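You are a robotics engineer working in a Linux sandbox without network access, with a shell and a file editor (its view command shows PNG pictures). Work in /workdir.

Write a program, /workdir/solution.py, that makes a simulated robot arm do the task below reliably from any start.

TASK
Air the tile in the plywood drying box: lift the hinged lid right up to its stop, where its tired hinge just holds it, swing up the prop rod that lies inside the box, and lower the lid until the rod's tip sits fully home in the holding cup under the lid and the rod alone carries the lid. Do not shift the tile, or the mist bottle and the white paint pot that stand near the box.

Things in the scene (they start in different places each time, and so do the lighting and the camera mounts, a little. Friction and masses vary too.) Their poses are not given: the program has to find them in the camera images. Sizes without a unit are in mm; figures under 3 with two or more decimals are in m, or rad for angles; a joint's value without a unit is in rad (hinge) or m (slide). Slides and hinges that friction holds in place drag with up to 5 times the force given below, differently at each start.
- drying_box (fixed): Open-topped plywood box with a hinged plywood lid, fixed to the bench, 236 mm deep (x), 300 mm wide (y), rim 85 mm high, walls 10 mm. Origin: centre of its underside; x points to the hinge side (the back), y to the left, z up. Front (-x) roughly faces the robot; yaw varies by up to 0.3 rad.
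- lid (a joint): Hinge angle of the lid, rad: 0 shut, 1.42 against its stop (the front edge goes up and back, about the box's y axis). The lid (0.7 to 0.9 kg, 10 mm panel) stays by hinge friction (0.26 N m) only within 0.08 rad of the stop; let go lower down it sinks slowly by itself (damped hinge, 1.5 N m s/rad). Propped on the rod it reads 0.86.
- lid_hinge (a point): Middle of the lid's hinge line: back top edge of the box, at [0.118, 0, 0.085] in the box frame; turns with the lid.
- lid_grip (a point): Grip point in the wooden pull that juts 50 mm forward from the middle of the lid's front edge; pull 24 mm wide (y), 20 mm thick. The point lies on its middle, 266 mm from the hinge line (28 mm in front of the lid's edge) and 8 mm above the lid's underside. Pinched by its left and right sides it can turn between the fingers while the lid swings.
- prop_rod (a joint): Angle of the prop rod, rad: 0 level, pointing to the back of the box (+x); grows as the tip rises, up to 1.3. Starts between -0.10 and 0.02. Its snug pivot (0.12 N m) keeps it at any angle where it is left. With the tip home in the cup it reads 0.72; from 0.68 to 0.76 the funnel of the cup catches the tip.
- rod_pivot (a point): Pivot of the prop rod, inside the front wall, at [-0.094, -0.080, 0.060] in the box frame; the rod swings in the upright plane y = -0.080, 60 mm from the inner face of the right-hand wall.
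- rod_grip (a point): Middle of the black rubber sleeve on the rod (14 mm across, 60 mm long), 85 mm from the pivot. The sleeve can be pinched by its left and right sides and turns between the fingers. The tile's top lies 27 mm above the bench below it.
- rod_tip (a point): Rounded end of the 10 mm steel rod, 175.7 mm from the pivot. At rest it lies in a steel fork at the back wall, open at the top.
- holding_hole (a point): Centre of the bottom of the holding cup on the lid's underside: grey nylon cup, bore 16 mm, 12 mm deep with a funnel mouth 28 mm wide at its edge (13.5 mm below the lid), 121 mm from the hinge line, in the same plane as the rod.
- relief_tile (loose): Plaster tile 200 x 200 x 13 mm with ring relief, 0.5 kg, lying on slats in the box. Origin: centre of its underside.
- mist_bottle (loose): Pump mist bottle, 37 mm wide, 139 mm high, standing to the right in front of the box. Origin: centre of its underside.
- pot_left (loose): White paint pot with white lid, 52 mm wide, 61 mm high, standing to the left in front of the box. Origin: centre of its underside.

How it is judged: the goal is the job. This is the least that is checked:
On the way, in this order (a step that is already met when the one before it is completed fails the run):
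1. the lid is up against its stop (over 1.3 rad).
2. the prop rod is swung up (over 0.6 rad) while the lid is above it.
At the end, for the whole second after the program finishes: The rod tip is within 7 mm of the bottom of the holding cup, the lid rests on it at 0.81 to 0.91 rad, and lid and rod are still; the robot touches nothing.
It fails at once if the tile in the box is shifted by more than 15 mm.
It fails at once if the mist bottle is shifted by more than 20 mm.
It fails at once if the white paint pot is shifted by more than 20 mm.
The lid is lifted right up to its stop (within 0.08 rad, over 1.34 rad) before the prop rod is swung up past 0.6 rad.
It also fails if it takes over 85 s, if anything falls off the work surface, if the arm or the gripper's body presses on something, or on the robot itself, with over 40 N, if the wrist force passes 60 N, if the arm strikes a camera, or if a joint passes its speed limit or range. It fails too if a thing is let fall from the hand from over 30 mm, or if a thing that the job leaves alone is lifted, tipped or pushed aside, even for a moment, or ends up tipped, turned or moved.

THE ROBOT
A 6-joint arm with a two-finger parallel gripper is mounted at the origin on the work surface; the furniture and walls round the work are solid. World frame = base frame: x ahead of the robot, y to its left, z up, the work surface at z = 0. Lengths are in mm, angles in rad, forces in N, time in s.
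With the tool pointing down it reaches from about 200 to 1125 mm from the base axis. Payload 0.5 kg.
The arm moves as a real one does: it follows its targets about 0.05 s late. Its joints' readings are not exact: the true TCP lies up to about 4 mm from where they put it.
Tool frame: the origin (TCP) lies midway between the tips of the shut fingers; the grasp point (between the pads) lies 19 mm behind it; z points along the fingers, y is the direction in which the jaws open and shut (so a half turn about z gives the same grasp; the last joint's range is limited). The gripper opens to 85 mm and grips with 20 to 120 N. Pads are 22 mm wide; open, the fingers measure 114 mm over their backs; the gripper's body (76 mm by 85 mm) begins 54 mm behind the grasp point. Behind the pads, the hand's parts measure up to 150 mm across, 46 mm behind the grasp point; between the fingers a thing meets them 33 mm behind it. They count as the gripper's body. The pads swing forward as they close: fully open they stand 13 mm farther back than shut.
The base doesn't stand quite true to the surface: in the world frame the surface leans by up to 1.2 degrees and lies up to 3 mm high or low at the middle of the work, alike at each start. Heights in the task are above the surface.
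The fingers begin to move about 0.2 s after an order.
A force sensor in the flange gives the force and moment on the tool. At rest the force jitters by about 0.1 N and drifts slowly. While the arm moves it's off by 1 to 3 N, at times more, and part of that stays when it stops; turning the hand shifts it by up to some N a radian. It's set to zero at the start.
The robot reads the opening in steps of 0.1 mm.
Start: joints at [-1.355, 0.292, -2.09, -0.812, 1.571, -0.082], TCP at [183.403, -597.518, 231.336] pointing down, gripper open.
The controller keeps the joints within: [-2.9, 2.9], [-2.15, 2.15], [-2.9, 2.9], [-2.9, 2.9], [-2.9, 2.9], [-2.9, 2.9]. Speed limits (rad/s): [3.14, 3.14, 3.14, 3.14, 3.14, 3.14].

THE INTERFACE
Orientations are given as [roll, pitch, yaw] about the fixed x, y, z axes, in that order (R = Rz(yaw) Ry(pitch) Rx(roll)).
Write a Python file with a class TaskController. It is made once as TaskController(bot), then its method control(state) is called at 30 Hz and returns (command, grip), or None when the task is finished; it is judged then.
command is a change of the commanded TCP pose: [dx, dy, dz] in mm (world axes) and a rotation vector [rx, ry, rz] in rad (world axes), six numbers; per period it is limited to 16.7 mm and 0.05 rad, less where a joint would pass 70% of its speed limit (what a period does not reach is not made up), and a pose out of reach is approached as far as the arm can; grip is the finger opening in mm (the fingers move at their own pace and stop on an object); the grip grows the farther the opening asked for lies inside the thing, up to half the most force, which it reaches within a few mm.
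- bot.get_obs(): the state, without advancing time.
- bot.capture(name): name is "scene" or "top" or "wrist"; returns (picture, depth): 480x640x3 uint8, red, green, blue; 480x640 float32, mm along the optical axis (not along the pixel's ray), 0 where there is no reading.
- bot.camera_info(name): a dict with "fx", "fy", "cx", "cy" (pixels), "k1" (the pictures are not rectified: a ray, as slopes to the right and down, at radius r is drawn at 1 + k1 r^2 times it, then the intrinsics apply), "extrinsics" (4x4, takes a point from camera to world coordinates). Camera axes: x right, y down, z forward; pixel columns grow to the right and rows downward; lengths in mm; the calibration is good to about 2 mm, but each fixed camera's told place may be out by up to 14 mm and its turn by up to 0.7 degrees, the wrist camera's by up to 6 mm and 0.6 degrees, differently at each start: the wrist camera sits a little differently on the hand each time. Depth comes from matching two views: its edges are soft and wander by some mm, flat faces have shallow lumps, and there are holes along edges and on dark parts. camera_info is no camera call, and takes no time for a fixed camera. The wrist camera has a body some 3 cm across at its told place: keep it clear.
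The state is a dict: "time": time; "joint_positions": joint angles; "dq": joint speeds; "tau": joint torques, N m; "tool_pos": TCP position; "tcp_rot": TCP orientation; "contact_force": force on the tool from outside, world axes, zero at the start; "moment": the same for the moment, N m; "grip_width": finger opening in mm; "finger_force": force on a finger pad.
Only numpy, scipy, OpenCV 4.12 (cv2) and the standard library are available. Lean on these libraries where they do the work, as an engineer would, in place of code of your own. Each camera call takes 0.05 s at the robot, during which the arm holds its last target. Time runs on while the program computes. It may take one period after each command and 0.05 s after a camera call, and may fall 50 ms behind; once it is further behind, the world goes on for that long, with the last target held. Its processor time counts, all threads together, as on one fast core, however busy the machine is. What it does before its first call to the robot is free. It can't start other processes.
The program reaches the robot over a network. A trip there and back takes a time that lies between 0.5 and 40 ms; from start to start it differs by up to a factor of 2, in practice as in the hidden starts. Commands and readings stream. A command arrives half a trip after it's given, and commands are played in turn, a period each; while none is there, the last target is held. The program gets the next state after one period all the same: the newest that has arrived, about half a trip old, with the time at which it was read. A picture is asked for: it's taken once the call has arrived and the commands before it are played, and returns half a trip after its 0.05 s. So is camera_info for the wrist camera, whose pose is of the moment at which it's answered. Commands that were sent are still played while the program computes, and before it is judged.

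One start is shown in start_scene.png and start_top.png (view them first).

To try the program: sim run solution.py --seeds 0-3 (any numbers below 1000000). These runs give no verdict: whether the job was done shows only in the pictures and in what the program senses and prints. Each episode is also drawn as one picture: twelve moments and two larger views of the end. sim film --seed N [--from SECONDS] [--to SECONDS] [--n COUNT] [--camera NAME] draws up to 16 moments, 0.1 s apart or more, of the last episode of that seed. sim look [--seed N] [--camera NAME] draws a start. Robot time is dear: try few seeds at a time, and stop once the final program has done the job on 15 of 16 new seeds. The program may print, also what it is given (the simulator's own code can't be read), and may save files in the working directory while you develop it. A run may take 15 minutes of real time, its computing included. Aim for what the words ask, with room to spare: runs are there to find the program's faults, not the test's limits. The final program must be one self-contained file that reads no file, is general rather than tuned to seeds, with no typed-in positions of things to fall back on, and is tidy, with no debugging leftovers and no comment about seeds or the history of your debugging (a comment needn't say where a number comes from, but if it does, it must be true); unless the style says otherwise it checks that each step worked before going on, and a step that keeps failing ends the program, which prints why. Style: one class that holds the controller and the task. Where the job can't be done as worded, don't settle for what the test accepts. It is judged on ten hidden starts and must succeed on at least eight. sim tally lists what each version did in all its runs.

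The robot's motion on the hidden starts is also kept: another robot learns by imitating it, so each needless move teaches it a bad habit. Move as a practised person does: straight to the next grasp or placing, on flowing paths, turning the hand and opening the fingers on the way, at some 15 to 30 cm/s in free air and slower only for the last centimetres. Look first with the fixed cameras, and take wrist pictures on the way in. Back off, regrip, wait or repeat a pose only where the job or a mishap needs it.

View /workdir/start_scene.png

View /workdir/start_top.png

```bash
cd /workdir; ls -la; sim --help; sim run --help; sim look --help; sim film --help; nproc; python3 -V
```

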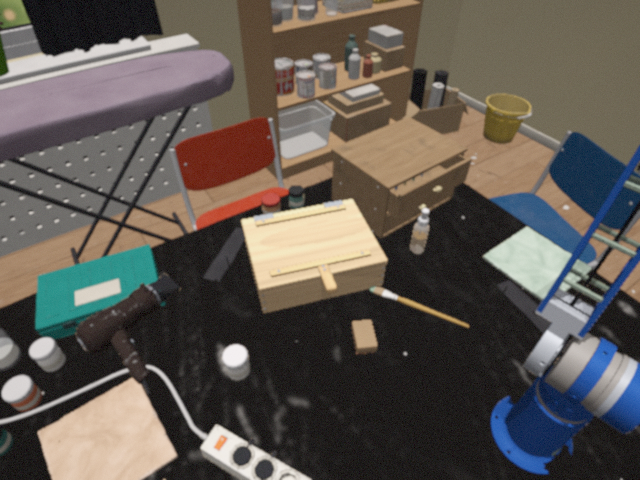

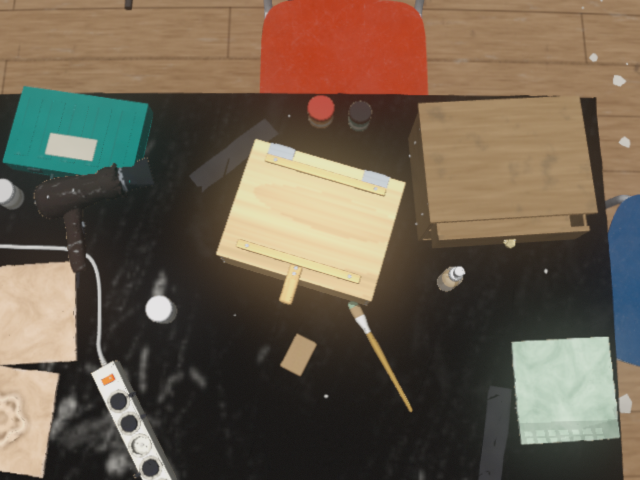

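```text
total 884
drwxr-xr-x  3 agent agent   4096 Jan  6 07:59 .
drwxr-xr-x 23 root  root    4096 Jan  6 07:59 ..
drwxr-xr-x  2 agent agent   4096 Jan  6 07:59 pics
-rw-r--r--  1 agent agent 545962 Jan  1  1970 start_scene.png
-rw-r--r--  1 agent agent 341806 Jan  1  1970 start_top.png
usage: sim [-h] {run,look,film,tally} ...

positional arguments:
  {run,look,film,tally}

options:
  -h, --help            show this help message and exit
usage: sim run [-h] [--seeds SEEDS] [--film] program

positional arguments:
  program

options:
  -h, --help     show this help message and exit
  --seeds SEEDS
  --film
usage: sim look [-h] [--seed SEED] [--camera CAMERA]

options:
  -h, --help       show this help message and exit
  --seed SEED
  --camera CAMERA
usage: sim film [-h] [--seed SEED] [--from START] [--to STOP] [--n N]
                [--camera CAMERA]

options:
  -h, --help       show this help message and exit
  --seed SEED
  --from START
  --to STOP
  --n N
  --camera CAMERA
4
Python 3.13.15
```

```bash
cd /workdir; ls pics; mkdir -p data; cat > grab.py <<'E'
import numpy as np, pickle, time, os
class TaskController:
    def __init__(s, bot):
        s.bot=bot
    def control(s, st):
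        d={'st':st}
        for n in ('scene','top','wrist'):
            d[n]=s.bot.capture(n); d[n+'_info']=s.bot.camera_info(n)
        k=len(os.listdir('/workdir/data'))
        pickle.dump(d,open(f'/workdir/data/start{k}.pkl','wb'))
        np.set_printoptions(precision=3,suppress=True)
        print(k,st)
        for n in ('scene','top','wrist'): print(d[n+'_info'])
        return None
E
sim run grab.py --seeds 0-3; ls pics data; python3 -c "import matplotlib; print('mpl')"; pip list 2>/dev/null
```

```text
seed 0: ran (1.53 s)
  peaks (forces smoothed over 0.04 s; joint_speed as a share of its limit): {'wrist_N': 0.07, 'joint_speed': 0.0}
  printed:
    1 {'time': 0.0, 'joint_positions': array([-1.355,  0.293, -2.092, -0.811,  1.571, -0.082]), 'dq': array([ 0.001,  0.   , -0.002,  0.001, -0.001, -0.   ]), 'tau': array([ -0.028, -22.402,   9.392,  -1.813,  -0.006,   0.017]), 'tool_pos': array([ 183.218, -596.67 ,  230.142]), 'tcp_rot': array([-3.141,  0.003, -1.273]), 'contact_force': array([0., 0., 0.]), 'moment': array([-0.   , -0.001,  0.   ]), 'finger_force': 0.0, 'grip_width': 85.44600000000001}
    {'fx': 420.20219530585916, 'fy': 420.20219530585916, 'cx': 311.7309108069656, 'cy': 243.73722580719647, 'k1': -0.04727287213412497, 'extrinsics': array([[ -0.58 ,  -0.576,   0.576, -40.021],
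           [ -0.814,   0.438,  -0.381, 481.574],
           [ -0.033,  -0.69 ,  -0.723, 811.319],
           [  0.   ,   0.   ,   0.   ,   1.   ]])}
    {'fx': 700.4944360448766, 'fy': 700.4944360448766, 'cx': 319.9704962335413, 'cy': 236.5183484966077, 'k1': -0.10182900547943523, 'extrinsics': array([[  -0.01 ,   -0.978,    0.21 ,  306.107],
           [  -1.   ,    0.013,    0.012,  113.945],
           [  -0.014,   -0.21 ,   -0.978, 1370.886],
           [   0.   ,    0.   ,    0.   ,    1.   ]])}
    {'fx': 505.70425892034007, 'fy': 505.70425892034007, 'cx': 314.9280406692442, 'cy': 245.71713681625926, 'k1': -0.10336813018978938, 'extrinsics': array([[  -0.956,   -0.279,   -0.086,  213.573],
           [  -0.292,    0.915,    0.278, -665.135],
           [   0.001,    0.291,   -0.957,  373.186],
           [   0.   ,    0.   ,    0.   ,    1.   ]])}
seed 1: ran (1.57 s)
  peaks (forces smoothed over 0.04 s; joint_speed as a share of its limit): {'wrist_N': 0.07, 'joint_speed': 0.0}
  printed:
    2 {'time': 0.0, 'joint_positions': array([-1.355,  0.293, -2.092, -0.811,  1.571, -0.082]), 'dq': array([ 0.   ,  0.001, -0.002,  0.001,  0.   ,  0.   ]), 'tau': array([ -0.019, -22.458,   9.413,  -1.807,   0.041,   0.039]), 'tool_pos': array([ 183.219, -596.668,  230.139]), 'tcp_rot': array([-3.141,  0.003, -1.273]), 'contact_force': array([0., 0., 0.]), 'moment': array([0.008, 0.005, 0.003]), 'finger_force': 0.0, 'grip_width': 85.44600000000001}
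    {'fx': 420.20219530585916, 'fy': 420.20219530585916, 'cx': 311.7309108069656, 'cy': 243.73722580719647, 'k1': -0.04727287213412497, 'extrinsics': array([[ -0.534,  -0.598,   0.598, -20.401],
           [ -0.845,   0.394,  -0.361, 502.367],
           [ -0.019,  -0.698,  -0.715, 806.583],
           [  0.   ,   0.   ,   0.   ,   1.   ]])}
    {'fx': 700.4944360448766, 'fy': 700.4944360448766, 'cx': 319.9704962335413, 'cy': 236.5183484966077, 'k1': -0.10182900547943523, 'extrinsics': array([[  -0.019,   -0.982,    0.187,  295.962],
           [  -1.   ,    0.022,    0.013,  106.435],
           [  -0.017,   -0.187,   -0.982, 1359.963],
           [   0.   ,    0.   ,    0.   ,    1.   ]])}
    {'fx': 505.70425892034007, 'fy': 505.70425892034007, 'cx': 314.9280406692442, 'cy': 245.71713681625926, 'k1': -0.10336813018978938, 'extrinsics': array([[  -0.956,   -0.279,   -0.086,  213.569],
           [  -0.292,    0.915,    0.278, -665.132],
           [   0.001,    0.291,   -0.957,  373.177],
           [   0.   ,    0.   ,    0.   ,    1.   ]])}
seed 2: ran (1.56 s)
  peaks (forces smoothed over 0.04 s; joint_speed as a share of its limit): {'wrist_N': 0.07, 'joint_speed': 0.0}
  printed:
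    0 {'time': 0.0, 'joint_positions': array([-1.355,  0.293, -2.092, -0.811,  1.571, -0.082]), 'dq': array([-0.   ,  0.   , -0.001,  0.001, -0.   , -0.001]), 'tau': array([ -0.028, -22.495,   9.391,  -1.814,  -0.002,  -0.03 ]), 'tool_pos': array([ 183.221, -596.668,  230.14 ]), 'tcp_rot': array([-3.141,  0.003, -1.273]), 'contact_force': array([0., 0., 0.]), 'moment': array([-0.   ,  0.001,  0.001]), 'finger_force': 0.0, 'grip_width': 85.44600000000001}
    {'fx': 420.20219530585916, 'fy': 420.20219530585916, 'cx': 311.7309108069656, 'cy': 243.73722580719647, 'k1': -0.04727287213412497, 'extrinsics': array([[ -0.546,  -0.599,   0.586, -47.248],
           [ -0.838,   0.404,  -0.368, 487.709],
           [ -0.016,  -0.692,  -0.722, 812.088],
           [  0.   ,   0.   ,   0.   ,   1.   ]])}
    {'fx': 700.4944360448766, 'fy': 700.4944360448766, 'cx': 319.9704962335413, 'cy': 236.5183484966077, 'k1': -0.10182900547943523, 'extrinsics': array([[  -0.026,   -0.978,    0.209,  289.341],
           [  -0.999,    0.03 ,    0.019,   94.528],
           [  -0.025,   -0.209,   -0.978, 1397.615],
           [   0.   ,    0.   ,    0.   ,    1.   ]])}
    {'fx': 505.70425892034007, 'fy': 505.70425892034007, 'cx': 314.9280406692442, 'cy': 245.71713681625926, 'k1': -0.10336813018978938, 'extrinsics': array([[  -0.956,   -0.279,   -0.086,  213.569],
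           [  -0.292,    0.915,    0.278, -665.136],
           [   0.001,    0.291,   -0.957,  373.176],
           [   0.   ,    0.   ,    0.   ,    1.   ]])}
seed 3: ran (1.52 s)
  peaks (forces smoothed over 0.04 s; joint_speed as a share of its limit): {'wrist_N': 0.07, 'joint_speed': 0.0}
  printed:
    3 {'time': 0.0, 'joint_positions': array([-1.355,  0.293, -2.092, -0.811,  1.571, -0.082]), 'dq': array([-0.   ,  0.001, -0.001,  0.001, -0.001, -0.001]), 'tau': array([ -0.063, -22.557,   9.381,  -1.766,   0.018,  -0.006]), 'tool_pos': array([ 183.221, -596.667,  230.139]), 'tcp_rot': array([-3.141,  0.003, -1.273]), 'contact_force': array([0., 0., 0.]), 'moment': array([-0.006,  0.001,  0.005]), 'finger_force': 0.0, 'grip_width': 85.44600000000001}
    {'fx': 420.20219530585916, 'fy': 420.20219530585916, 'cx': 311.7309108069656, 'cy': 243.73722580719647, 'k1': -0.04727287213412497, 'extrinsics': array([[ -0.518,  -0.616,   0.593, -35.08 ],
           [ -0.855,   0.367,  -0.366, 501.119],
           [  0.007,  -0.697,  -0.717, 817.099],
           [  0.   ,   0.   ,   0.   ,   1.   ]])}
    {'fx': 700.4944360448766, 'fy': 700.4944360448766, 'cx': 319.9704962335413, 'cy': 236.5183484966077, 'k1': -0.10182900547943523, 'extrinsics': array([[   0.019,   -0.981,    0.194,  303.643],
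           [  -1.   ,   -0.017,    0.013,   94.7  ],
           [  -0.009,   -0.194,   -0.981, 1390.811],
           [   0.   ,    0.   ,    0.   ,    1.   ]])}
    {'fx': 505.70425892034007, 'fy': 505.70425892034007, 'cx': 314.9280406692442, 'cy': 245.71713681625926, 'k1': -0.10336813018978938, 'extrinsics': array([[  -0.956,   -0.279,   -0.086,  213.572],
           [  -0.292,    0.915,    0.278, -665.136],
           [   0.001,    0.291,   -0.957,  373.187],
           [   0.   ,    0.   ,    0.   ,    1.   ]])}
4 run
data:
start0.pkl
start1.pkl
start2.pkl
start3.pkl

pics:
Traceback (most recent call last):
  File "<string>", line 1, in <module>
    import matplotlib; print('mpl')
    ^^^^^^^^^^^^^^^^^
ModuleNotFoundError: No module named 'matplotlib'
```

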